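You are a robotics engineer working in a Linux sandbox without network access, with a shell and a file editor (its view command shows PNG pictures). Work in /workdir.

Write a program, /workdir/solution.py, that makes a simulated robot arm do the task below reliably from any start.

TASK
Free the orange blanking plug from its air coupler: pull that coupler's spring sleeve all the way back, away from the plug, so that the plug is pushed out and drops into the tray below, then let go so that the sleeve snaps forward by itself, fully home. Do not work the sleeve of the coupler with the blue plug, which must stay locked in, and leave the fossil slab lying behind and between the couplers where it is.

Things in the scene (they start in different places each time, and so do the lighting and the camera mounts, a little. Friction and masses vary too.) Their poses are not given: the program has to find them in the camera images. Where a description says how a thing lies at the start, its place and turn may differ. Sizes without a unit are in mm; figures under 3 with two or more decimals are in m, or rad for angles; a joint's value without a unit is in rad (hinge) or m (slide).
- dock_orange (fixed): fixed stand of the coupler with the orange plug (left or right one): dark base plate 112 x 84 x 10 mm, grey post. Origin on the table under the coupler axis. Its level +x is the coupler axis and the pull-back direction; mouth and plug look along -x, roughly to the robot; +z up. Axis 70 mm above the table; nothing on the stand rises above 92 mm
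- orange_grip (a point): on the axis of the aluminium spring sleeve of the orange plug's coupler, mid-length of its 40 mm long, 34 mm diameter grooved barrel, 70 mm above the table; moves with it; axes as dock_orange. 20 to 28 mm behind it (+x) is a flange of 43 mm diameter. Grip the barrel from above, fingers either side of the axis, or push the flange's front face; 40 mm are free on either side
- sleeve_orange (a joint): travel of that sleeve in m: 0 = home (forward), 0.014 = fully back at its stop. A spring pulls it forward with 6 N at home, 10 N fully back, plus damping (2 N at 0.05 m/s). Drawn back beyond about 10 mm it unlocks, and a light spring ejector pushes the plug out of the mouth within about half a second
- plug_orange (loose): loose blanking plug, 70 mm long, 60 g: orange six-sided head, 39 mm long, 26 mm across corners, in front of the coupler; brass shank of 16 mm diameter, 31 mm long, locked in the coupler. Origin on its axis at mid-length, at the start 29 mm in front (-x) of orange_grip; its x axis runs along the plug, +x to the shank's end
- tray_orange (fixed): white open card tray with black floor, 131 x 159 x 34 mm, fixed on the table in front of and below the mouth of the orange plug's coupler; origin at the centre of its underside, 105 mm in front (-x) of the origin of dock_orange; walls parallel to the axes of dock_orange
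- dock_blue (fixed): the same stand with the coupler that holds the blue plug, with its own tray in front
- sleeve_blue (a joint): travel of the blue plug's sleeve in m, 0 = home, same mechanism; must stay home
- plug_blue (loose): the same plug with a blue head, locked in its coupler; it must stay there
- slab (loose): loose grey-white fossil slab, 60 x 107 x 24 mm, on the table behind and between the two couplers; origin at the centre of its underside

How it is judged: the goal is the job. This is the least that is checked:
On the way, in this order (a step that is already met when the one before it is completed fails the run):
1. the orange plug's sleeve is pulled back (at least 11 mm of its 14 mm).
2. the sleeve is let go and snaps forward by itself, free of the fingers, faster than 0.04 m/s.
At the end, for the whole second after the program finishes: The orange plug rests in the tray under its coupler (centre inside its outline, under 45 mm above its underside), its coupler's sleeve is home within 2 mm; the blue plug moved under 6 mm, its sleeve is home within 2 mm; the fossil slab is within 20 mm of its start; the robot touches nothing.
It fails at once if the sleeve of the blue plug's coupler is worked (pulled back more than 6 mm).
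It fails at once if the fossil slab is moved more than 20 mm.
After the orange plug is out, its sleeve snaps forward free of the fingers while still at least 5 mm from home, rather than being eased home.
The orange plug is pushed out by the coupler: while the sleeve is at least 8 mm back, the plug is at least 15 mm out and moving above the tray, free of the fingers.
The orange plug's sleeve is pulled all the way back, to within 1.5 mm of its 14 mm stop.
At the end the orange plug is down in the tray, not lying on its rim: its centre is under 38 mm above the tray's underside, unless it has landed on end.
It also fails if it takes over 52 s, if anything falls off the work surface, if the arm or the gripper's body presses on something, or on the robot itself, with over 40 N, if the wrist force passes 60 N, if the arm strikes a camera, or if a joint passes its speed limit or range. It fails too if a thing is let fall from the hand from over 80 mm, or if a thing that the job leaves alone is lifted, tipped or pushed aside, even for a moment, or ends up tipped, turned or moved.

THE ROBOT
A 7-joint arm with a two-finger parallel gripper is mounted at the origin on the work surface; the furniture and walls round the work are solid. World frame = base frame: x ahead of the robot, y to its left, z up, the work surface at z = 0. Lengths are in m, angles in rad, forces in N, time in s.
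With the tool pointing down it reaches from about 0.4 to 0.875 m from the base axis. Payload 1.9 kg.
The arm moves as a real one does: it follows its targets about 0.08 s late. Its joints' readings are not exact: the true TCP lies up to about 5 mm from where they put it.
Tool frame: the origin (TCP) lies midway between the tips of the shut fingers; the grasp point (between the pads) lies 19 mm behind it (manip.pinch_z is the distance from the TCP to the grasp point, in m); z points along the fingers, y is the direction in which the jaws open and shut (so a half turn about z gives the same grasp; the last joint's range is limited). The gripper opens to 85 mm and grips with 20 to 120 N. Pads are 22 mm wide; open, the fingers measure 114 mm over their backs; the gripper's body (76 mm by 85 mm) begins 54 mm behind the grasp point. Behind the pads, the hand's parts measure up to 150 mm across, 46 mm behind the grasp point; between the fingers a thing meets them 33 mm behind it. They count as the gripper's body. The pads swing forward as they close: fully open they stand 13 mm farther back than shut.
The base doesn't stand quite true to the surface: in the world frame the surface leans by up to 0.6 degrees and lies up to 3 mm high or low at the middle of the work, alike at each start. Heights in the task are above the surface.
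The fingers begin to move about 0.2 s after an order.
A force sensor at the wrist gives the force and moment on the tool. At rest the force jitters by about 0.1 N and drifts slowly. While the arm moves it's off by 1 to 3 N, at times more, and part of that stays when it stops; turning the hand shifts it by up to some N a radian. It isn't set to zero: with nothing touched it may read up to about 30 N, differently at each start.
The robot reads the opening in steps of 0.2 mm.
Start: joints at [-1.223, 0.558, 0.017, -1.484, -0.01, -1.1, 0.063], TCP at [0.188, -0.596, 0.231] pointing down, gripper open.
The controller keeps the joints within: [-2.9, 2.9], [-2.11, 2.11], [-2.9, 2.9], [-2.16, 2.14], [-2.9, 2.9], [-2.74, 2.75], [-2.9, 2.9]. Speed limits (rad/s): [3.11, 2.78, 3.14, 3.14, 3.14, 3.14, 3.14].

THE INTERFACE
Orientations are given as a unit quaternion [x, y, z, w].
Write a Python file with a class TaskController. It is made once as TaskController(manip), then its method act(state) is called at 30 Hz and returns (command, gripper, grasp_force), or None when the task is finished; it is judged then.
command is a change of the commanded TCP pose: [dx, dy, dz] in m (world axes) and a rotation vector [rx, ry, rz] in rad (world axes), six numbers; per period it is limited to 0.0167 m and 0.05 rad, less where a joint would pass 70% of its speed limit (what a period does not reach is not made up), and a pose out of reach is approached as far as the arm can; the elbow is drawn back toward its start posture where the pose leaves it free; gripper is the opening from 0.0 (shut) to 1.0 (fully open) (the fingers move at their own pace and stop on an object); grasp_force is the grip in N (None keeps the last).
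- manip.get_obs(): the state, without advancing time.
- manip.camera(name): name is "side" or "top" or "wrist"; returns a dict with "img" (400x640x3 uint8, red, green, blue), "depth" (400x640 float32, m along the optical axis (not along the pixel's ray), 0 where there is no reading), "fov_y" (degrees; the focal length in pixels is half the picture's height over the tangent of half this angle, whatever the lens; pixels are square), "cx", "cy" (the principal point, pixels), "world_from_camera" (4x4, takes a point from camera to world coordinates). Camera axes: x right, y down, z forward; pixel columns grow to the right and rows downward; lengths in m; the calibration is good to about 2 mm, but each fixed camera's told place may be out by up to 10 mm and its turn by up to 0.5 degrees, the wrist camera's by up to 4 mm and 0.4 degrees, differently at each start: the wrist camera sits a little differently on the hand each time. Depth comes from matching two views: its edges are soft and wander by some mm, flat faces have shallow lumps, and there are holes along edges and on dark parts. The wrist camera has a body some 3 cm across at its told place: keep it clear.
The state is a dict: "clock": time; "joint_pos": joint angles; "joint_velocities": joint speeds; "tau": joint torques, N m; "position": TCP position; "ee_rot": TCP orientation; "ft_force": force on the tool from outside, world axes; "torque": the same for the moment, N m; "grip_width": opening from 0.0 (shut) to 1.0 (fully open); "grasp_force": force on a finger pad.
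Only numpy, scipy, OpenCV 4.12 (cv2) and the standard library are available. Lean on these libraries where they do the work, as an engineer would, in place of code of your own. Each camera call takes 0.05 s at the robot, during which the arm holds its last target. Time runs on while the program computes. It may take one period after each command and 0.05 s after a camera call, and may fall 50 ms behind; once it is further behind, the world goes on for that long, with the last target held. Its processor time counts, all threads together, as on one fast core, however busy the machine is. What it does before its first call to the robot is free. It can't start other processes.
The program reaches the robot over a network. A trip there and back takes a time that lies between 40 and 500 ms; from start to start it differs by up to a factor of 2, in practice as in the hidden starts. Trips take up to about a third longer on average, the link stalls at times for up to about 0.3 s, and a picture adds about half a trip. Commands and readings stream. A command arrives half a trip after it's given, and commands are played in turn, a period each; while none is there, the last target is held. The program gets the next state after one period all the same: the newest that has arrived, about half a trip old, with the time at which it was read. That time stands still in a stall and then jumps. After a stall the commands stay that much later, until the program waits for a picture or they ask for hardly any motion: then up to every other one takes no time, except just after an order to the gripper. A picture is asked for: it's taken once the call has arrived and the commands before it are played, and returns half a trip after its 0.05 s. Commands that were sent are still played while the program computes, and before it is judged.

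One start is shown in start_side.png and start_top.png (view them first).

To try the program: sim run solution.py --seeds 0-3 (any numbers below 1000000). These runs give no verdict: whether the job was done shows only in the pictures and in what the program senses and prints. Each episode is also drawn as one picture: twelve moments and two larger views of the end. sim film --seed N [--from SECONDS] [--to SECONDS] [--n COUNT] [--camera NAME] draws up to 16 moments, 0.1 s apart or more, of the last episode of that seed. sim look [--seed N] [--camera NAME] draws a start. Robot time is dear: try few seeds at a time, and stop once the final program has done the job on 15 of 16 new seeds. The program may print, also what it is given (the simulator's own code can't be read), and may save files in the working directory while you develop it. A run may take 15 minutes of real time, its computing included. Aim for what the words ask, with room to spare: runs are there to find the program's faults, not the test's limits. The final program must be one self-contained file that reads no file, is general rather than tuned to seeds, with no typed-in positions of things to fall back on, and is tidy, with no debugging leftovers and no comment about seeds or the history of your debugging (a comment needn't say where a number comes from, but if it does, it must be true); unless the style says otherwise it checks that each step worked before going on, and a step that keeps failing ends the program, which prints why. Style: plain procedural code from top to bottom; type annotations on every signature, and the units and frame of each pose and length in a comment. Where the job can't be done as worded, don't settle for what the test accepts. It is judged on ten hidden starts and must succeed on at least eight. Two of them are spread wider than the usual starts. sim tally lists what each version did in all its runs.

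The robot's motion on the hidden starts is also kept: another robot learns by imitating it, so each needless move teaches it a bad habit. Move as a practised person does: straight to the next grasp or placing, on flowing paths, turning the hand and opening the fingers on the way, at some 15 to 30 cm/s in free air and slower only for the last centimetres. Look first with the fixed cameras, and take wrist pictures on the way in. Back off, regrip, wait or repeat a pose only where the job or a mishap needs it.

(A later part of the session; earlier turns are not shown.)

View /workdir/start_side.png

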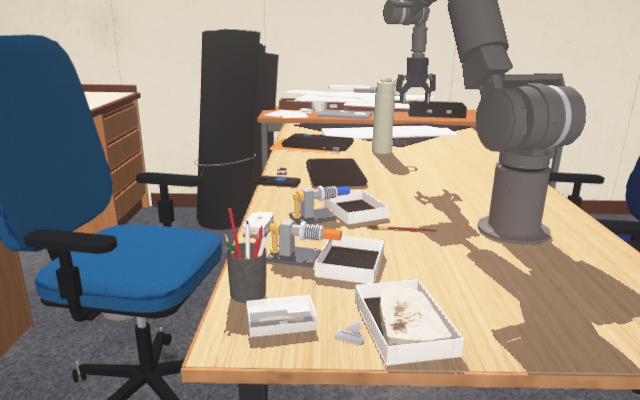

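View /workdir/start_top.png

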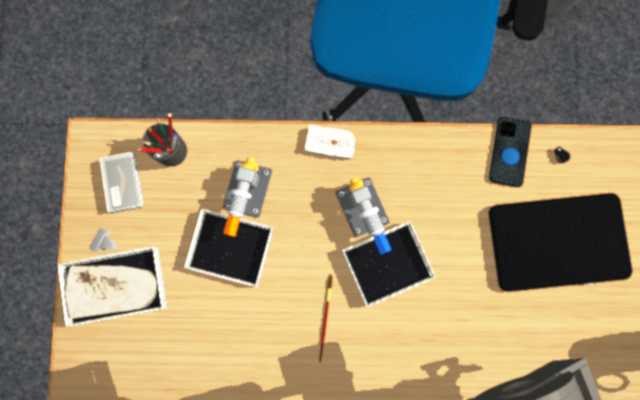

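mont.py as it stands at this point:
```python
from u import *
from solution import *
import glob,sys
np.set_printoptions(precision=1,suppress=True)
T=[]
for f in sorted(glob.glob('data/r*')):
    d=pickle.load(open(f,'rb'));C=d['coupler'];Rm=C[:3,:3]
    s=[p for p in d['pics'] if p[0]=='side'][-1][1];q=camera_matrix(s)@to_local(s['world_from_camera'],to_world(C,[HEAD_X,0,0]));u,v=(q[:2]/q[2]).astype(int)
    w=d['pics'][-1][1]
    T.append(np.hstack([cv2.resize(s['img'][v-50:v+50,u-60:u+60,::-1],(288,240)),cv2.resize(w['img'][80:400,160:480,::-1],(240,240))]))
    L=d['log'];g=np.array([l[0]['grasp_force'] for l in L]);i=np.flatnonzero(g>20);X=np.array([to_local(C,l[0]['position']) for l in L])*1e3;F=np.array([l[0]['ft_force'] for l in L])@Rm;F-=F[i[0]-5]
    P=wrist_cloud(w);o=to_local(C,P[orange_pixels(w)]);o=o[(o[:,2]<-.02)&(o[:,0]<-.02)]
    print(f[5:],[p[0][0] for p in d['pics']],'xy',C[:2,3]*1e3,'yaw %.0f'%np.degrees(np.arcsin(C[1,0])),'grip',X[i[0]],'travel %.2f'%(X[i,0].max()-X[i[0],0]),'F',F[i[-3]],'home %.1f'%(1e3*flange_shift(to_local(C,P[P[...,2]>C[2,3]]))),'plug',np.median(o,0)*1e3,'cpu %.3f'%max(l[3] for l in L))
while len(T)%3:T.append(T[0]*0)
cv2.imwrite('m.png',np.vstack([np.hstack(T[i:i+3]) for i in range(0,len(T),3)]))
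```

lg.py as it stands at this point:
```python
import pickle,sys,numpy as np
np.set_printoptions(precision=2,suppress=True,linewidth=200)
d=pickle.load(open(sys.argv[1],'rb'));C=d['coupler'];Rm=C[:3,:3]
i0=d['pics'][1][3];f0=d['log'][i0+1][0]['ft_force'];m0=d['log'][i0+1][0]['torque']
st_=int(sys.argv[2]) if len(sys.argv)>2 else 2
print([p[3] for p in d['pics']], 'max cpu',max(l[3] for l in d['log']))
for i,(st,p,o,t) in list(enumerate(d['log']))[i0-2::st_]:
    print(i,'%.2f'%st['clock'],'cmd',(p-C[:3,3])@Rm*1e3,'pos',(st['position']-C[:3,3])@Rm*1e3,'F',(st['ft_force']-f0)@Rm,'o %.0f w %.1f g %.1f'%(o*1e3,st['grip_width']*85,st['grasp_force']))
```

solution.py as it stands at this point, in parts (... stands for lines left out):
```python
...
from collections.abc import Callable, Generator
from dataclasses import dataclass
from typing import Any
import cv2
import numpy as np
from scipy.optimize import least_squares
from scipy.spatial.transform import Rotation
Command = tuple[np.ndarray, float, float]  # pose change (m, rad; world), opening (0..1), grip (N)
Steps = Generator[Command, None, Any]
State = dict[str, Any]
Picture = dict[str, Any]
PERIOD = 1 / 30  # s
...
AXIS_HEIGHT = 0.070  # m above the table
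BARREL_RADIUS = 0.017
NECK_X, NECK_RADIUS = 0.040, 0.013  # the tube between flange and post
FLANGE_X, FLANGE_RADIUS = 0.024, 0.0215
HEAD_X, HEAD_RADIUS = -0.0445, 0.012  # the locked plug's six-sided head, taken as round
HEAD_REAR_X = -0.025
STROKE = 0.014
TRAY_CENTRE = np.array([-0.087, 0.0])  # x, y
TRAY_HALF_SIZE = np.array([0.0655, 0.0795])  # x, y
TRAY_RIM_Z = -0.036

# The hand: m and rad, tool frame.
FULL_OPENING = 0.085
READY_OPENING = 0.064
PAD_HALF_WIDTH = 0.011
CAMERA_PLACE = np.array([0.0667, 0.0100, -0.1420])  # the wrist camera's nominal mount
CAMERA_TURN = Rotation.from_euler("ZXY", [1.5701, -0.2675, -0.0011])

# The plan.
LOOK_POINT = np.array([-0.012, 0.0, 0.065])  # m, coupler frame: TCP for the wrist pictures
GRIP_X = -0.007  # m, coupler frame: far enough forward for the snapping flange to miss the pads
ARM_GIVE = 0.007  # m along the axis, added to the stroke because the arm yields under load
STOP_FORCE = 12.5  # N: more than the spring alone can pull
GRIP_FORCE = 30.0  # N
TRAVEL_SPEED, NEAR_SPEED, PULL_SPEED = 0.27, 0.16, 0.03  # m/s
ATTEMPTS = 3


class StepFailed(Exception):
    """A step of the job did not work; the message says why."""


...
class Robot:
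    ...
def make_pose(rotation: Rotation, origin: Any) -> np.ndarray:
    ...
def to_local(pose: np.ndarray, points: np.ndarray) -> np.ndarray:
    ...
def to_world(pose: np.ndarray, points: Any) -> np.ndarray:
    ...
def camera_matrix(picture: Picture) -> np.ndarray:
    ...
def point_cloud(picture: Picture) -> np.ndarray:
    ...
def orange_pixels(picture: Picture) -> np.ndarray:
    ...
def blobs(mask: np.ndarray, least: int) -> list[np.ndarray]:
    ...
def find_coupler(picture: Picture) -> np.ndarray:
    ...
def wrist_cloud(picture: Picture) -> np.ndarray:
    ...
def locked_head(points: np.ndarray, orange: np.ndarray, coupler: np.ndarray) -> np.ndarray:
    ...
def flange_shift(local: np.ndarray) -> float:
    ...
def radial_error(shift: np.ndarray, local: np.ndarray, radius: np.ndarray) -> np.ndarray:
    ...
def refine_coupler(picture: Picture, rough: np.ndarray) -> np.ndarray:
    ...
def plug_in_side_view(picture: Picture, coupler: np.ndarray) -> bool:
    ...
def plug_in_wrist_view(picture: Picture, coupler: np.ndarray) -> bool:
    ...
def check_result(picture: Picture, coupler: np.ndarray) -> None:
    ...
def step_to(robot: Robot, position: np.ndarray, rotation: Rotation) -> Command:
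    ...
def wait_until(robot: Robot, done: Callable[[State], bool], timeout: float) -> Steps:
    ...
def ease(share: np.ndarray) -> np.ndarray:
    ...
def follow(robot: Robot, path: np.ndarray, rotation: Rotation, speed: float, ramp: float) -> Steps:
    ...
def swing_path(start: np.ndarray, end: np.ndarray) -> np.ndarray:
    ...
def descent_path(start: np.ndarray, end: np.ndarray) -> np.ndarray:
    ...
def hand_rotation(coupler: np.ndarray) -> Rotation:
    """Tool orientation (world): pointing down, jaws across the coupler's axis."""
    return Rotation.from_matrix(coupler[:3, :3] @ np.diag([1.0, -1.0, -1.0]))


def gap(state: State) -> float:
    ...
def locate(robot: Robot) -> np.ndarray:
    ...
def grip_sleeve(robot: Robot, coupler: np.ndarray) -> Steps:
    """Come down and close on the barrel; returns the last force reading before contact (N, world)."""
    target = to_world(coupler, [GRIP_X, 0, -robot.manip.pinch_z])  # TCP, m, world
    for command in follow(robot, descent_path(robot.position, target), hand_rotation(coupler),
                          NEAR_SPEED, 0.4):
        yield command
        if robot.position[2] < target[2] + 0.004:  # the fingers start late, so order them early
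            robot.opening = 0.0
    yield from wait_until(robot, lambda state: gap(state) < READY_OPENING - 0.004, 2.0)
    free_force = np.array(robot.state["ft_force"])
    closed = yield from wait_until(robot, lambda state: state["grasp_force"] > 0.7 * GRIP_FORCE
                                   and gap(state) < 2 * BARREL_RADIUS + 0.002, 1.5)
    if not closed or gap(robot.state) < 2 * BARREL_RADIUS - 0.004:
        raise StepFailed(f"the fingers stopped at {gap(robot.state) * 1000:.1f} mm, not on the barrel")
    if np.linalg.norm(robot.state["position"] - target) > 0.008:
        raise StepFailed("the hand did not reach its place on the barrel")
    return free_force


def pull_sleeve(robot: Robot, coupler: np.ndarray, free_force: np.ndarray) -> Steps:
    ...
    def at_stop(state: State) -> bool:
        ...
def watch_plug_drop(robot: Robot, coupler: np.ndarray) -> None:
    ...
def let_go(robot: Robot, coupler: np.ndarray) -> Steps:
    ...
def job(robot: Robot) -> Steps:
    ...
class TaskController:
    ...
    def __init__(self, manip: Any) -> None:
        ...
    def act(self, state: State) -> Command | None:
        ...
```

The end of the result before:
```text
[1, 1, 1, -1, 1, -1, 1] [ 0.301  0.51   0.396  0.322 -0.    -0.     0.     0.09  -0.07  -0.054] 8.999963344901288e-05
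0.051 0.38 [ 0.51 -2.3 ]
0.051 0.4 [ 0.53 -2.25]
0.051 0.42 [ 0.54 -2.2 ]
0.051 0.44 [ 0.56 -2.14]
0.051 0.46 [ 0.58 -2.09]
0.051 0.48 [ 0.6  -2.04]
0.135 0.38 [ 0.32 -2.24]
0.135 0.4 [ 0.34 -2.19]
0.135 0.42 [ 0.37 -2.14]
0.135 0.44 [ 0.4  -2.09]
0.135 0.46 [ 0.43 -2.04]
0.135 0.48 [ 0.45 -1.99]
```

```bash
cd /workdir; python3 - <<'E'
s=open('solution.py').read()
def rep(a,b):
    global s
    assert s.count(a)==1,a
    s=s.replace(a,b)
rep("GRIP_X = -0.007","GRIP_X = -0.010")
rep("ARM_GIVE = 0.007","ARM_GIVE = 0.009")
rep("""-0.2675, -0.0011])
""","""-0.2675, -0.0011])
WRIST_LENGTH = 0.32  # from the wrist's pitch joint to the TCP
""")
rep("""GRIP_FORCE = 30.0  # N
""","""GRIP_FORCE = 30.0  # N
INNER_REACH = 0.46  # m from the base axis: with the wrist nearer, the elbow nears its limit
""")
rep('''    """Tool orientation (world): pointing down, jaws across the coupler's axis."""
    return Rotation.from_matrix(coupler[:3, :3] @ np.diag([1.0, -1.0, -1.0]))
''','''    """Tool orientation (world): down, jaws across the axis, leaning outward if close to the base."""
    lean = np.clip((INNER_REACH - np.hypot(*coupler[:2, 3])) / WRIST_LENGTH, 0, 0.2)  # rad
    return Rotation.from_matrix(coupler[:3, :3]) * Rotation.from_euler("xy", [np.pi, lean])
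''')
rep('''    target = to_world(coupler, [GRIP_X, 0, -robot.manip.pinch_z])  # TCP, m, world
    for command in follow(robot, descent_path(robot.position, target), hand_rotation(coupler),
                          NEAR_SPEED, 0.4):
''','''    rotation = hand_rotation(coupler)
    grasp_point = to_world(coupler, [GRIP_X, 0, 0])  # m, world
    target = grasp_point + rotation.apply([0, 0, robot.manip.pinch_z])  # TCP, m, world
    for command in follow(robot, descent_path(robot.position, target), rotation, NEAR_SPEED, 0.4):
''')
open('solution.py','w').write(s)
E
mv data/r* old/
(cat solution.py wrap.txt; echo "INNER_REACH=0.9") > dev.py; sim run dev.py --seeds 14
(cat solution.py wrap.txt; cat <<'E'
_ps=pull_sleeve;_n=[0]
def pull_sleeve(robot,c,f):
    _n[0]+=1
    if _n[0]==1: raise StepFailed('injected')
    yield from _ps(robot,c,f)
E
) > dev2.py; sim run dev2.py --seeds 17; python3 mont.py
```

View /workdir/m.png

```text
seed 14: ran (9.67 s)
  peaks (forces smoothed over 0.04 s; joint_speed as a share of its limit): {'wrist_N': 18.63, 'joint_speed': 0.14}
  printed:
    Done: the orange plug is in its tray and the sleeve is home
    /workdir/data/r351836.pkl
seed 14 drawn, picture: /workdir/pics/film_12_14.png
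1 run
seed 17: ran (13.96 s)
  peaks (forces smoothed over 0.04 s; joint_speed as a share of its limit): {'wrist_N': 21.86, 'joint_speed': 0.16}
  printed:
    Attempt 1 failed: injected
    Done: the orange plug is in its tray and the sleeve is home
    /workdir/data/r371074.pkl
seed 17 drawn, picture: /workdir/pics/film_13_17.png
1 run
r351836.pkl ['t', 'w', 's', 'w'] xy [ 518.4 -116.5] yaw 13 grip [-14.6  -0.8 -17.3] travel 14.41 F [-13.1  -2.6   1. ] home 0.1 plug [-99.   -3.2 -44. ] cpu 0.023
r371074.pkl ['t', 'w', 'w', 's', 'w'] xy [484.3 227. ] yaw -4 grip [-10.8  -0.3 -17.9] travel 15.06 F [-15.6   1.2  10.9] home 0.2 plug [-93.9  -4.5 -44.7] cpu 0.026
```

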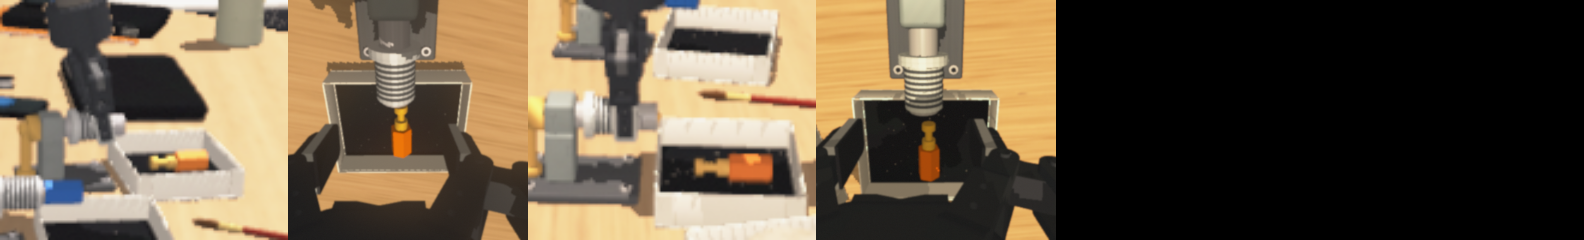

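```bash
cd /workdir; sim run solution.py --seeds 100-107
```

```text
seed 100: ran (11.31 s)
  peaks (forces smoothed over 0.04 s; joint_speed as a share of its limit): {'wrist_N': 33.06, 'joint_speed': 0.15}
  printed:
    Done: the orange plug is in its tray and the sleeve is home
seed 101: ran (9.33 s)
  peaks (forces smoothed over 0.04 s; joint_speed as a share of its limit): {'wrist_N': 31.87, 'joint_speed': 0.14}
  printed:
    Done: the orange plug is in its tray and the sleeve is home
seed 102: ran (10.7 s)
  peaks (forces smoothed over 0.04 s; joint_speed as a share of its limit): {'wrist_N': 33.0, 'joint_speed': 0.15}
  printed:
    Done: the orange plug is in its tray and the sleeve is home
seed 103: ran (9.6 s)
  peaks (forces smoothed over 0.04 s; joint_speed as a share of its limit): {'wrist_N': 23.15, 'joint_speed': 0.13}
  printed:
    Done: the orange plug is in its tray and the sleeve is home
seed 104: ran (11.57 s)
  peaks (forces smoothed over 0.04 s; joint_speed as a share of its limit): {'wrist_N': 33.58, 'joint_speed': 0.15}
  printed:
    Done: the orange plug is in its tray and the sleeve is home
seed 105: ran (10.92 s)
  peaks (forces smoothed over 0.04 s; joint_speed as a share of its limit): {'wrist_N': 39.95, 'joint_speed': 0.14}
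  printed:
    Done: the orange plug is in its tray and the sleeve is home
seed 106: ran (9.96 s)
  peaks (forces smoothed over 0.04 s; joint_speed as a share of its limit): {'wrist_N': 30.6, 'joint_speed': 0.13}
  printed:
    Done: the orange plug is in its tray and the sleeve is home
seed 107: ran (11.22 s)
  peaks (forces smoothed over 0.04 s; joint_speed as a share of its limit): {'wrist_N': 34.29, 'joint_speed': 0.16}
  printed:
    Done: the orange plug is in its tray and the sleeve is home
seed 100 drawn, picture: /workdir/pics/film_21_100.png
seed 101 drawn, picture: /workdir/pics/film_21_101.png
seed 102 drawn, picture: /workdir/pics/film_21_102.png
seed 103 drawn, picture: /workdir/pics/film_21_103.png
seed 104 drawn, picture: /workdir/pics/film_21_104.png
seed 105 drawn, picture: /workdir/pics/film_21_105.png
seed 106 drawn, picture: /workdir/pics/film_21_106.png
seed 107 drawn, picture: /workdir/pics/film_21_107.png
8 run
```

```bash
cd /workdir; mv data/r* old/; cat solution.py wrap.txt > dev.py; sim run dev.py --seeds 105; python3 lg.py data/r*.pkl 1 | tail -n +40 | head -85
```

View /workdir/pics/film_21_105.png

```text
seed 105: ran (10.92 s)
  peaks (forces smoothed over 0.04 s; joint_speed as a share of its limit): {'wrist_N': 39.95, 'joint_speed': 0.14}
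  printed:
    Done: the orange plug is in its tray and the sleeve is home
    /workdir/data/r364739.pkl
seed 105 drawn, picture: /workdir/pics/film_22_105.png
1 run
166 6.17 cmd [-10.   -0.  -18.7] pos [-11.06  -0.78 -19.12] F [-0.24 -0.01  0.29] o 0 w 63.9 g 0.0
167 6.21 cmd [-10.   -0.  -18.7] pos [-11.25  -0.86 -19.11] F [-0.21 -0.05 -0.22] o 0 w 59.4 g 0.0
168 6.23 cmd [-10.   -0.  -18.7] pos [-11.41  -0.94 -19.08] F [-0.33  0.03  0.09] o 0 w 55.9 g 0.0
169 6.27 cmd [-10.   -0.  -18.7] pos [-11.61  -1.   -19.04] F [ 0.06 -0.26  0.14] o 0 w 51.0 g 0.0
170 6.29 cmd [-10.   -0.  -18.7] pos [-11.77  -1.07 -19.03] F [-0.23 -0.14 -0.1 ] o 0 w 47.3 g 0.0
171 6.31 cmd [-10.   -0.  -18.7] pos [-11.84  -1.09 -19.03] F [-0.21 -0.18 -0.14] o 0 w 44.7 g 0.0
172 6.34 cmd [-10.   -0.  -18.7] pos [-12.07  -1.19 -19.  ] F [-0.07 -0.04 -0.05] o 0 w 39.6 g 0.0
173 6.41 cmd [ -9.98  -0.   -18.7 ] pos [-12.29  -0.57 -18.8 ] F [1.12 1.43 6.65] o 0 w 32.9 g 35.7
174 6.44 cmd [ -9.82  -0.   -18.7 ] pos [-12.29  -0.58 -18.8 ] F [3.88 2.52 7.53] o 0 w 32.9 g 35.9
175 6.47 cmd [ -9.45  -0.02 -18.7 ] pos [-12.28  -0.6  -18.79] F [4.57 3.58 8.17] o 0 w 32.9 g 36.0
176 6.51 cmd [ -8.82  -0.03 -18.71] pos [-12.29  -0.58 -18.78] F [5.76 4.19 4.67] o 0 w 32.9 g 35.6
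177 6.51 cmd [ -7.98  -0.06 -18.71] pos [-12.29  -0.58 -18.78] F [5.76 4.19 4.67] o 0 w 32.9 g 35.6
178 6.53 cmd [ -7.    -0.08 -18.71] pos [-12.3   -0.6  -18.78] F [6.64 4.39 2.82] o 0 w 32.9 g 35.5
179 6.61 cmd [ -6.    -0.11 -18.72] pos [-12.28  -0.59 -18.7 ] F [ 8.21  4.27 -1.81] o 0 w 32.9 g 35.0
180 6.64 cmd [ -5.    -0.14 -18.72] pos [-12.28  -0.57 -18.63] F [ 7.6   3.42 -7.  ] o 0 w 32.9 g 34.5
181 6.67 cmd [ -4.    -0.16 -18.73] pos [-12.28  -0.54 -18.57] F [  9.85   4.03 -11.29] o 0 w 32.9 g 34.1
182 6.71 cmd [ -3.    -0.19 -18.73] pos [-12.29  -0.58 -18.61] F [  9.6    4.26 -10.22] o 0 w 32.9 g 34.1
183 6.74 cmd [ -2.    -0.22 -18.74] pos [-12.27  -0.57 -18.65] F [ 6.75  3.65 -6.54] o 0 w 32.9 g 34.5
184 6.78 cmd [ -1.    -0.25 -18.74] pos [-12.22  -0.53 -18.69] F [ 2.    2.89 -1.82] o 0 w 32.9 g 34.9
185 6.81 cmd [ -0.    -0.27 -18.75] pos [-12.17  -0.56 -18.76] F [-3.47  2.05  3.75] o 0 w 32.9 g 35.5
186 6.83 cmd [  1.    -0.3  -18.75] pos [-12.19  -0.54 -18.75] F [-4.82  3.12  3.36] o 0 w 32.9 g 35.5
187 6.87 cmd [  2.    -0.33 -18.76] pos [-12.08  -0.57 -18.74] F [-7.25  2.91  1.47] o 0 w 32.9 g 35.3
188 6.91 cmd [  3.    -0.36 -18.76] pos [-11.29  -0.57 -18.74] F [-7.7   2.07  2.87] o 0 w 32.9 g 35.5
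189 6.94 cmd [  4.    -0.38 -18.77] pos [-10.31  -0.55 -18.74] F [-8.65  1.62  6.4 ] o 0 w 32.9 g 35.8
190 6.97 cmd [  5.    -0.41 -18.77] pos [ -9.29  -0.6  -18.77] F [-8.47  1.52  7.82] o 0 w 32.9 g 36.0
191 7.01 cmd [  6.    -0.44 -18.78] pos [ -8.23  -0.59 -18.73] F [-8.38  2.06  8.51] o 0 w 32.9 g 36.0
192 7.04 cmd [  7.    -0.47 -18.78] pos [ -7.28  -0.6  -18.76] F [-9.48  2.13  9.  ] o 0 w 32.9 g 36.1
193 7.08 cmd [  8.    -0.49 -18.78] pos [ -6.35  -0.59 -18.74] F [-9.81  0.76  9.49] o 0 w 32.9 g 36.1
194 7.11 cmd [  8.95  -0.52 -18.79] pos [ -5.41  -0.62 -18.73] F [-10.33   0.2    9.59] o 0 w 32.9 g 36.1
195 7.14 cmd [  9.74  -0.54 -18.79] pos [ -4.53  -0.64 -18.72] F [-9.91  0.05 10.01] o 0 w 32.9 g 36.2
196 7.17 cmd [ 10.29  -0.56 -18.8 ] pos [ -3.63  -0.63 -18.71] F [-10.52  -0.23  10.57] o 0 w 32.9 g 36.2
197 7.21 cmd [ 10.6   -0.57 -18.8 ] pos [ -2.6   -0.64 -18.68] F [-10.14  -0.54   9.75] o 0 w 32.9 g 36.1
198 7.23 cmd [ 10.71  -0.57 -18.8 ] pos [ -1.92  -0.62 -18.71] F [-10.59  -0.49  10.24] o 0 w 32.9 g 36.2
199 7.26 cmd [ 10.71  -0.57 -18.8 ] pos [ -1.32  -0.62 -18.74] F [-10.81  -0.66   8.4 ] o 0 w 32.9 g 36.2
200 7.27 cmd [ 10.71  -0.57 -18.8 ] pos [ -1.08  -0.66 -18.75] F [-10.5   -0.88  10.52] o 0 w 32.9 g 36.4
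201 7.30 cmd [ 10.71  -0.57 -18.8 ] pos [ -0.3   -0.64 -18.8 ] F [-10.71  -1.04   9.42] o 0 w 32.9 g 36.5
202 7.38 cmd [ 10.71  -0.57 -18.8 ] pos [  1.65  -0.65 -18.83] F [-11.55  -2.27  11.5 ] o 0 w 32.9 g 36.7
203 7.41 cmd [ 10.71  -0.57 -18.8 ] pos [  2.08  -0.69 -18.97] F [-18.48  -1.34  14.65] o 64 w 32.9 g 37.2
204 7.79 cmd [ 10.71  -0.57 -18.8 ] pos [  2.05  -0.69 -19.05] F [-28.57   3.45  25.18] o 64 w 32.9 g 38.2
205 7.82 cmd [ 10.71  -0.57 -18.8 ] pos [  2.04  -0.72 -19.04] F [-28.58   3.39  25.  ] o 64 w 32.9 g 38.2
206 7.88 cmd [ 10.71  -0.57 -18.8 ] pos [  2.04  -0.72 -19.03] F [-28.45   3.32  25.08] o 64 w 32.9 g 38.2
207 7.91 cmd [ 10.71  -0.57 -18.8 ] pos [  2.01  -0.74 -19.07] F [-28.42   3.32  25.08] o 64 w 32.9 g 38.2
208 7.95 cmd [ 10.71  -0.57 -18.8 ] pos [  2.04  -0.71 -19.04] F [-28.44   3.3   25.03] o 64 w 32.9 g 38.2
209 7.96 cmd [ 10.71  -0.57 -18.8 ] pos [  2.02  -0.74 -19.06] F [-28.5    3.2   25.12] o 64 w 32.9 g 38.2
210 7.99 cmd [ 10.71  -0.57 -18.8 ] pos [  2.04  -0.74 -19.06] F [-28.35   3.24  25.06] o 64 w 32.9 g 38.2
211 8.03 cmd [ 10.71  -0.57 -18.8 ] pos [  2.06  -0.74 -19.04] F [-28.26   3.21  25.16] o 64 w 32.9 g 38.2
212 8.07 cmd [ 10.71  -0.57 -18.8 ] pos [  2.06  -0.75 -19.03] F [-28.68   4.46  25.01] o 64 w 32.9 g 38.2
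213 8.11 cmd [ 10.71  -0.57 -18.8 ] pos [  1.99  -0.72 -19.05] F [-24.64   3.94  22.61] o 64 w 32.9 g 38.0
214 8.14 cmd [ 10.71  -0.57 -18.8 ] pos [  2.05  -0.72 -18.96] F [-27.     3.53  18.79] o 64 w 32.9 g 37.7
215 8.18 cmd [ 10.71  -0.57 -18.8 ] pos [  2.05  -0.69 -19.03] F [-27.45   3.61  22.28] o 64 w 32.9 g 37.9
216 8.22 cmd [ 10.71  -0.57 -18.8 ] pos [  3.4   -0.84 -19.08] F [-1.7  -0.36 -0.95] o 64 w 36.5 g 0.0
217 8.25 cmd [ 10.71  -0.57 -18.77] pos [  5.38  -0.94 -18.77] F [-0.85  0.07 -0.7 ] o 64 w 41.2 g 0.0
218 8.28 cmd [ 10.65  -0.57 -18.55] pos [  6.54  -1.64 -18.64] F [-0.47 -0.51 -0.75] o 64 w 46.1 g 0.0
219 8.28 cmd [ 10.49  -0.56 -17.97] pos [  6.54  -1.64 -18.64] F [-0.47 -0.51 -0.75] o 64 w 46.1 g 0.0
220 8.32 cmd [ 10.2   -0.56 -16.92] pos [  7.29  -2.12 -18.51] F [-0.57  0.01 -0.26] o 64 w 51.0 g 0.0
221 8.38 cmd [  9.76  -0.55 -15.29] pos [  8.43  -2.61 -18.4 ] F [ 0.03 -0.45  0.04] o 64 w 60.8 g 0.0
222 8.41 cmd [  9.15  -0.53 -13.03] pos [  8.75  -2.58 -18.37] F [-0.31 -0.04  0.16] o 64 w 63.3 g 0.0
223 8.44 cmd [  8.37  -0.51 -10.14] pos [  9.06  -2.39 -18.3 ] F [-0.6  -0.53 -0.17] o 64 w 63.9 g 0.0
224 8.48 cmd [ 7.41 -0.49 -6.62] pos [  9.25  -1.93 -18.3 ] F [-0.13  0.04 -0.51] o 64 w 63.9 g 0.0
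225 8.52 cmd [ 6.3  -0.46 -2.53] pos [  9.46  -1.68 -18.24] F [-0.16  0.   -0.2 ] o 64 w 63.9 g 0.0
226 8.55 cmd [ 5.07 -0.43  2.04] pos [  9.6   -1.53 -18.18] F [-0.03 -0.09  0.06] o 64 w 63.9 g 0.0
227 8.58 cmd [ 3.73 -0.39  6.96] pos [  9.74  -1.38 -18.04] F [-0.22  0.06  0.21] o 64 w 63.9 g 0.0
228 8.61 cmd [ 2.34 -0.36 12.09] pos [  9.8   -1.33 -17.95] F [-0.   -0.14 -0.01] o 64 w 63.9 g 0.0
229 8.63 cmd [ 0.95 -0.32 17.23] pos [  9.77  -1.27 -17.92] F [-0.05  0.04  0.15] o 64 w 63.9 g 0.0
230 8.68 cmd [-0.45 -0.29 22.38] pos [  9.57  -1.09 -17.85] F [-0.33 -0.28 -0.19] o 64 w 63.9 g 0.0
231 8.71 cmd [-1.84 -0.25 27.53] pos [  9.25  -0.94 -17.16] F [-0.6  -0.35 -0.57] o 64 w 63.9 g 0.0
232 8.73 cmd [-3.24 -0.22 32.68] pos [  8.56  -0.96 -16.06] F [-0.74 -0.85 -1.13] o 64 w 63.9 g 0.0
233 8.77 cmd [-4.63 -0.18 37.82] pos [  7.68  -1.   -13.52] F [-0.69 -1.82 -0.4 ] o 64 w 63.9 g 0.0
234 8.82 cmd [-5.99 -0.15 42.82] pos [ 6.71 -0.74 -7.44] F [ 0.28 -0.35  0.83] o 64 w 63.9 g 0.0
235 8.84 cmd [-7.26 -0.12 47.5 ] pos [ 6.4  -0.53 -3.55] F [ 0.26  0.88 -0.47] o 64 w 63.9 g 0.0
236 8.88 cmd [-8.4  -0.09 51.73] pos [ 5.93 -0.17  2.3 ] F [0.24 0.46 0.57] o 64 w 63.9 g 0.0
237 8.89 cmd [-9.4  -0.07 55.42] pos [5.65 0.07 5.42] F [-0.67  1.15  0.62] o 64 w 63.9 g 0.0
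238 8.93 cmd [-10.24  -0.04  58.49] pos [ 5.2   0.43 11.96] F [ 0.56  0.96 -0.5 ] o 64 w 63.9 g 0.0
239 8.97 cmd [-10.89  -0.03  60.92] pos [ 4.2   0.99 21.78] F [0.82 0.91 0.54] o 64 w 63.9 g 0.0
240 9.01 cmd [-11.38  -0.02  62.72] pos [ 3.56  1.32 27.9 ] F [ 0.26  0.84 -0.58] o 64 w 63.9 g 0.0
241 9.05 cmd [-11.71  -0.01  63.93] pos [ 2.18  1.55 34.73] F [ 1.01 -0.03  0.38] o 64 w 63.9 g 0.0
242 9.08 cmd [-11.9   -0.    64.63] pos [ 0.25  1.37 39.56] F [ 0.71 -0.92  0.43] o 64 w 63.9 g 0.0
243 9.11 cmd [-11.98  -0.    64.94] pos [-1.34  1.14 42.99] F [-1.01 -1.48  0.04] o 64 w 63.9 g 0.0
244 9.14 cmd [-12.  -0.  65.] pos [-3.37  0.86 47.41] F [-0.98 -0.73 -0.75] o 64 w 63.9 g 0.0
245 9.16 cmd [-12.  -0.  65.] pos [-4.29  0.8  49.54] F [ 0.06 -1.32 -0.6 ] o 64 w 63.9 g 0.0
```

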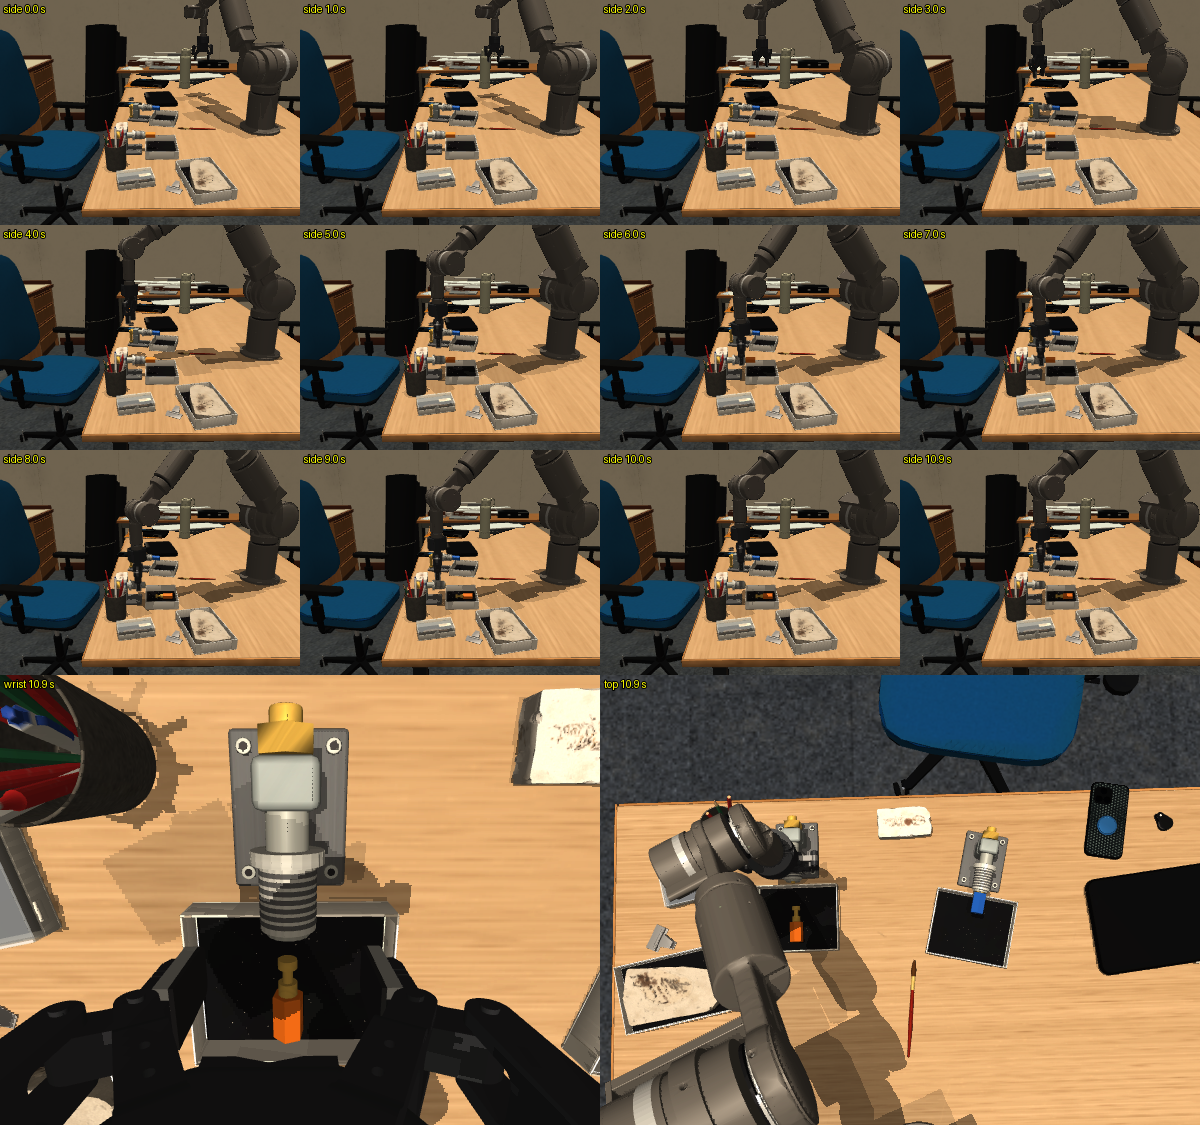

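```bash
cd /workdir; sed -i 's/ARM_GIVE = 0.009/ARM_GIVE = 0.008/' solution.py; sim run solution.py --seeds 200-207 | grep -v drawn; sim run solution.py --seeds 208-215 | grep -v drawn; python3 -c "
import cv2,numpy as np,glob
for k,r in enumerate((range(200,208),range(208,216))):
  I=[cv2.resize(cv2.imread(glob.glob(f'pics/film_*_{s}.png')[0])[675:],(900,338),interpolation=cv2.INTER_AREA) for s in r]
  cv2.imwrite(f'e{k}.png',np.vstack([np.hstack(I[i:i+2]) for i in range(0,8,2)]))"
```

View /workdir/e0.png

View /workdir/e1.png

```text
seed 200: ran (11.37 s)
  peaks (forces smoothed over 0.04 s; joint_speed as a share of its limit): {'wrist_N': 30.25, 'joint_speed': 0.14}
  printed:
    Done: the orange plug is in its tray and the sleeve is home
seed 201: ran (12.21 s)
  peaks (forces smoothed over 0.04 s; joint_speed as a share of its limit): {'wrist_N': 30.64, 'joint_speed': 0.15}
  printed:
    Done: the orange plug is in its tray and the sleeve is home
seed 202: ran (11.6 s)
  peaks (forces smoothed over 0.04 s; joint_speed as a share of its limit): {'wrist_N': 33.37, 'joint_speed': 0.14}
  printed:
    Done: the orange plug is in its tray and the sleeve is home
seed 203: ran (12.04 s)
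  peaks (forces smoothed over 0.04 s; joint_speed as a share of its limit): {'wrist_N': 29.3, 'joint_speed': 0.15}
  printed:
    Done: the orange plug is in its tray and the sleeve is home
seed 204: ran (11.36 s)
  peaks (forces smoothed over 0.04 s; joint_speed as a share of its limit): {'wrist_N': 29.12, 'joint_speed': 0.14}
  printed:
    Done: the orange plug is in its tray and the sleeve is home
seed 205: ran (10.86 s)
  peaks (forces smoothed over 0.04 s; joint_speed as a share of its limit): {'wrist_N': 30.59, 'joint_speed': 0.14}
  printed:
    Done: the orange plug is in its tray and the sleeve is home
seed 206: ran (10.5 s)
  peaks (forces smoothed over 0.04 s; joint_speed as a share of its limit): {'wrist_N': 29.41, 'joint_speed': 0.15}
  printed:
    Done: the orange plug is in its tray and the sleeve is home
seed 207: ran (11.73 s)
  peaks (forces smoothed over 0.04 s; joint_speed as a share of its limit): {'wrist_N': 36.51, 'joint_speed': 0.13}
  printed:
    Done: the orange plug is in its tray and the sleeve is home
8 run
seed 208: ran (11.72 s)
  peaks (forces smoothed over 0.04 s; joint_speed as a share of its limit): {'wrist_N': 32.66, 'joint_speed': 0.14}
  printed:
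    Done: the orange plug is in its tray and the sleeve is home
seed 209: ran (9.81 s)
  peaks (forces smoothed over 0.04 s; joint_speed as a share of its limit): {'wrist_N': 32.6, 'joint_speed': 0.13}
  printed:
    Done: the orange plug is in its tray and the sleeve is home
seed 210: ran (9.04 s)
  peaks (forces smoothed over 0.04 s; joint_speed as a share of its limit): {'wrist_N': 17.75, 'joint_speed': 0.13}
  printed:
    Done: the orange plug is in its tray and the sleeve is home
seed 211: ran (12.12 s)
  peaks (forces smoothed over 0.04 s; joint_speed as a share of its limit): {'wrist_N': 29.33, 'joint_speed': 0.17}
  printed:
    Done: the orange plug is in its tray and the sleeve is home
seed 212: ran (9.56 s)
  peaks (forces smoothed over 0.04 s; joint_speed as a share of its limit): {'wrist_N': 22.32, 'joint_speed': 0.13}
  printed:
    Done: the orange plug is in its tray and the sleeve is home
seed 213: ran (9.38 s)
  peaks (forces smoothed over 0.04 s; joint_speed as a share of its limit): {'wrist_N': 24.53, 'joint_speed': 0.13}
  printed:
    Done: the orange plug is in its tray and the sleeve is home
seed 214: ran (11.17 s)
  peaks (forces smoothed over 0.04 s; joint_speed as a share of its limit): {'wrist_N': 27.42, 'joint_speed': 0.14}
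  printed:
    Done: the orange plug is in its tray and the sleeve is home
seed 215: ran (10.92 s)
  peaks (forces smoothed over 0.04 s; joint_speed as a share of its limit): {'wrist_N': 34.33, 'joint_speed': 0.15}
  printed:
    Done: the orange plug is in its tray and the sleeve is home
8 run
```

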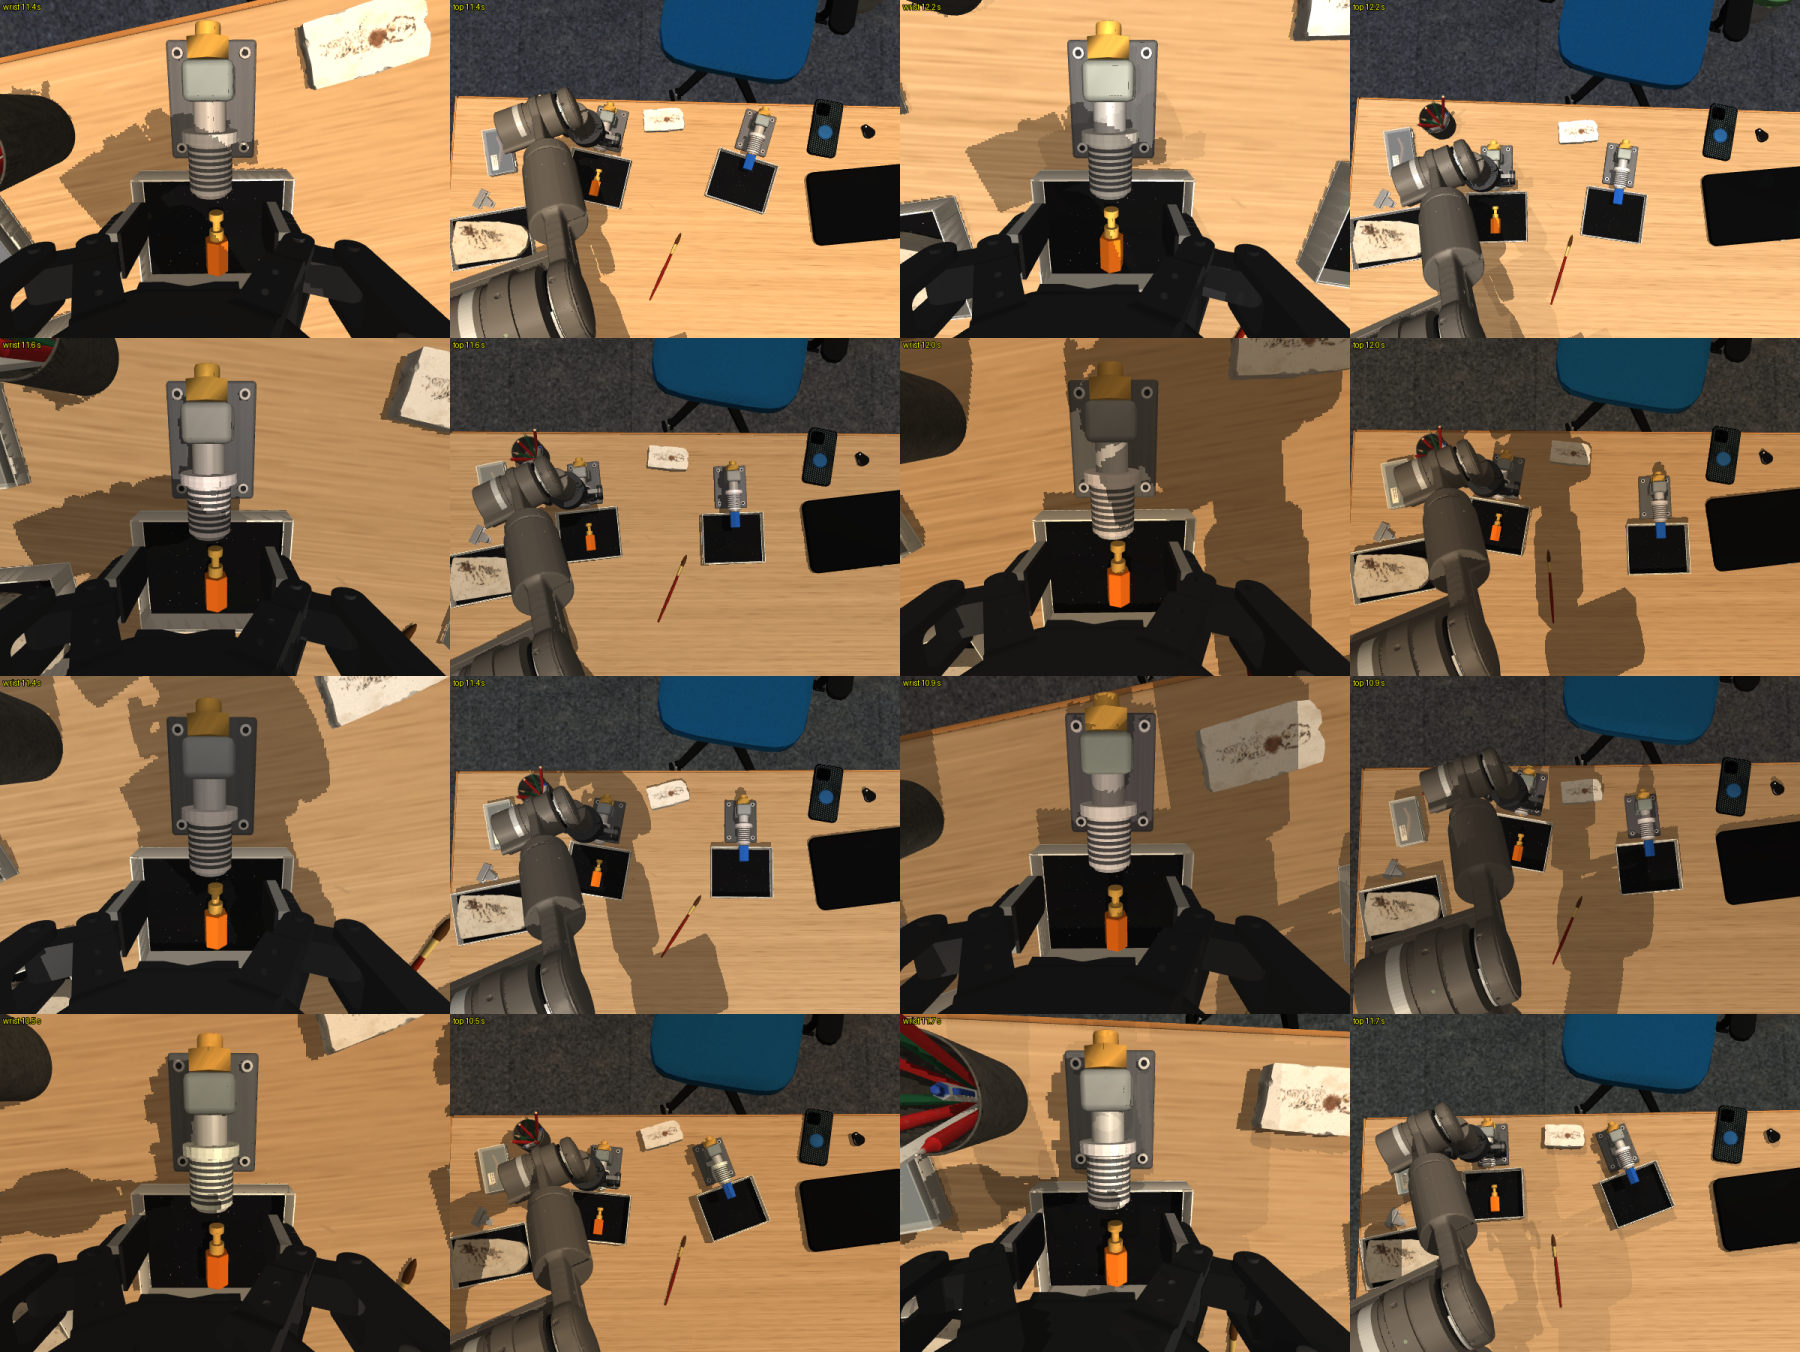

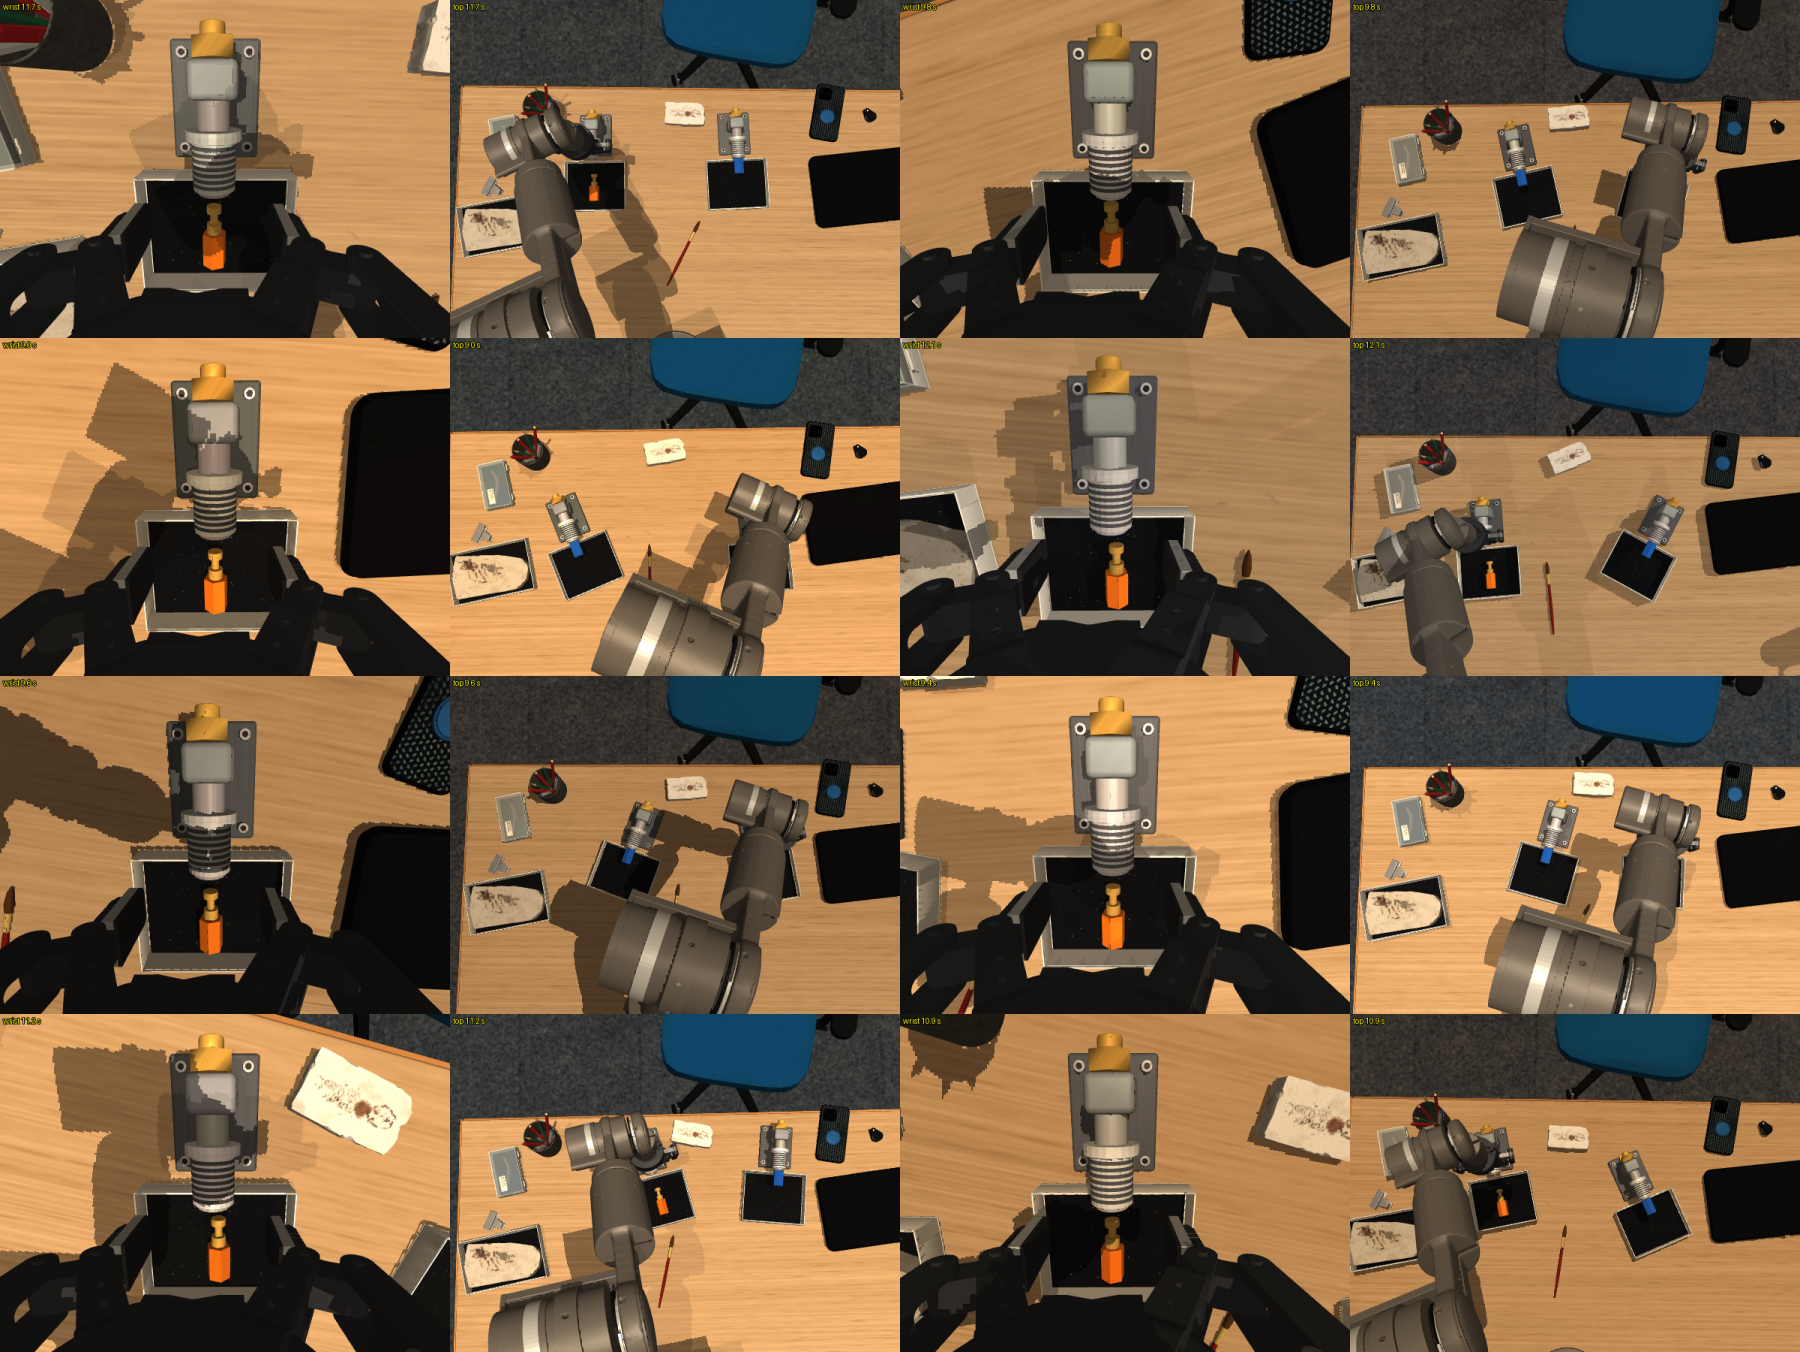

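```bash
cd /workdir; mkdir -p scratch; mv probe.py dev.py dev2.py wrap.txt an.py off.py lg.py mont.py kin.py u.py l.txt m.png e0.png e1.png data old scratch/; rm -rf __pycache__; sim tally; grep -nE "open\(|pickle|seed|print" solution.py; sed -n 1,58p solution.py
```

```text
version 1, probe.py: 2 runs, on seeds 1-2; peak wrist force 0 N, highest fall 0 mm, largest shift of a thing to be left alone 0 mm
version 2, probe.py: 3 runs, on seeds 1-3; peak wrist force 1 N, highest fall 0 mm, largest shift of a thing to be left alone 0 mm
version 3, dev.py: 2 runs, on seeds 1-2; peak wrist force 31 N, highest fall 20 mm, largest shift of a thing to be left alone 0 mm
version 4, dev.py: 4 runs, on seeds 3-6; peak wrist force 24 N, highest fall 20 mm, largest shift of a thing to be left alone 0 mm
version 5, dev.py: 1 runs, on seeds 14; peak wrist force 19 N, highest fall 15 mm, largest shift of a thing to be left alone 0 mm
version 6, dev2.py: 1 runs, on seeds 17; peak wrist force 22 N, highest fall 16 mm, largest shift of a thing to be left alone 0 mm
version 7, solution.py: 8 runs, on seeds 100-107; peak wrist force 40 N, highest fall 23 mm, largest shift of a thing to be left alone 0 mm
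version 8, dev.py: 1 runs, on seeds 105; peak wrist force 40 N, highest fall 23 mm, largest shift of a thing to be left alone 0 mm
version 9, solution.py as it stands: 16 runs, on seeds 200-215; peak wrist force 36 N, highest fall 23 mm, largest shift of a thing to be left alone 0 mm
190:    seed = [np.percentile(head[:, 0], 95) - HEAD_REAR_X + 0.003, np.median(head[:, 1]),
192:    coupler = rough @ make_pose(Rotation.identity(), seed)
310:            print(f"Looking failed: {failure}")
385:            print(f"Attempt {attempt} failed: {failure}")
390:            print("Done: the orange plug is in its tray and the sleeve is home")
409:            print(f"Stopped: {failure}")
"""Free the orange plug: grip its coupler's sleeve, pull it to its stop, let it snap home.

Lengths are in m, angles in rad, forces in N, times in s.  Frames:
  world    the robot's base frame, z up
  tool     origin at the TCP, z along the fingers, y along the jaws' travel
  coupler  origin on the axis at mid-length of the barrel (sleeve home), x the pull-back
           direction, z up
A pose is a 4x4 matrix that takes points (m) from the frame it is named after to the world frame.
"""
from collections.abc import Callable, Generator
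from dataclasses import dataclass
from typing import Any

import cv2
import numpy as np
from scipy.optimize import least_squares
from scipy.spatial.transform import Rotation

Command = tuple[np.ndarray, float, float]  # pose change (m, rad; world), opening (0..1), grip (N)
Steps = Generator[Command, None, Any]
State = dict[str, Any]
Picture = dict[str, Any]

PERIOD = 1 / 30  # s

# The coupler and its tray: m, coupler frame.
AXIS_HEIGHT = 0.070  # m above the table
BARREL_RADIUS = 0.017
NECK_X, NECK_RADIUS = 0.040, 0.013  # the tube between flange and post
FLANGE_X, FLANGE_RADIUS = 0.024, 0.0215
HEAD_X, HEAD_RADIUS = -0.0445, 0.012  # the locked plug's six-sided head, taken as round
HEAD_REAR_X = -0.025
STROKE = 0.014
TRAY_CENTRE = np.array([-0.087, 0.0])  # x, y
TRAY_HALF_SIZE = np.array([0.0655, 0.0795])  # x, y
TRAY_RIM_Z = -0.036

# The hand: m and rad, tool frame.
FULL_OPENING = 0.085
READY_OPENING = 0.064
PAD_HALF_WIDTH = 0.011
CAMERA_PLACE = np.array([0.0667, 0.0100, -0.1420])  # the wrist camera's nominal mount
CAMERA_TURN = Rotation.from_euler("ZXY", [1.5701, -0.2675, -0.0011])
WRIST_LENGTH = 0.32  # from the wrist's pitch joint to the TCP

# The plan.
LOOK_POINT = np.array([-0.012, 0.0, 0.065])  # m, coupler frame: TCP for the wrist pictures
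GRIP_X = -0.010  # m, coupler frame: far enough forward for the snapping flange to miss the pads
ARM_GIVE = 0.008  # m along the axis, added to the stroke because the arm yields under load
STOP_FORCE = 12.5  # N: more than the spring alone can pull
GRIP_FORCE = 30.0  # N
INNER_REACH = 0.46  # m from the base axis: with the wrist nearer, the elbow nears its limit
TRAVEL_SPEED, NEAR_SPEED, PULL_SPEED = 0.27, 0.16, 0.03  # m/s
ATTEMPTS = 3


class StepFailed(Exception):
    """A step of the job did not work; the message says why."""
```

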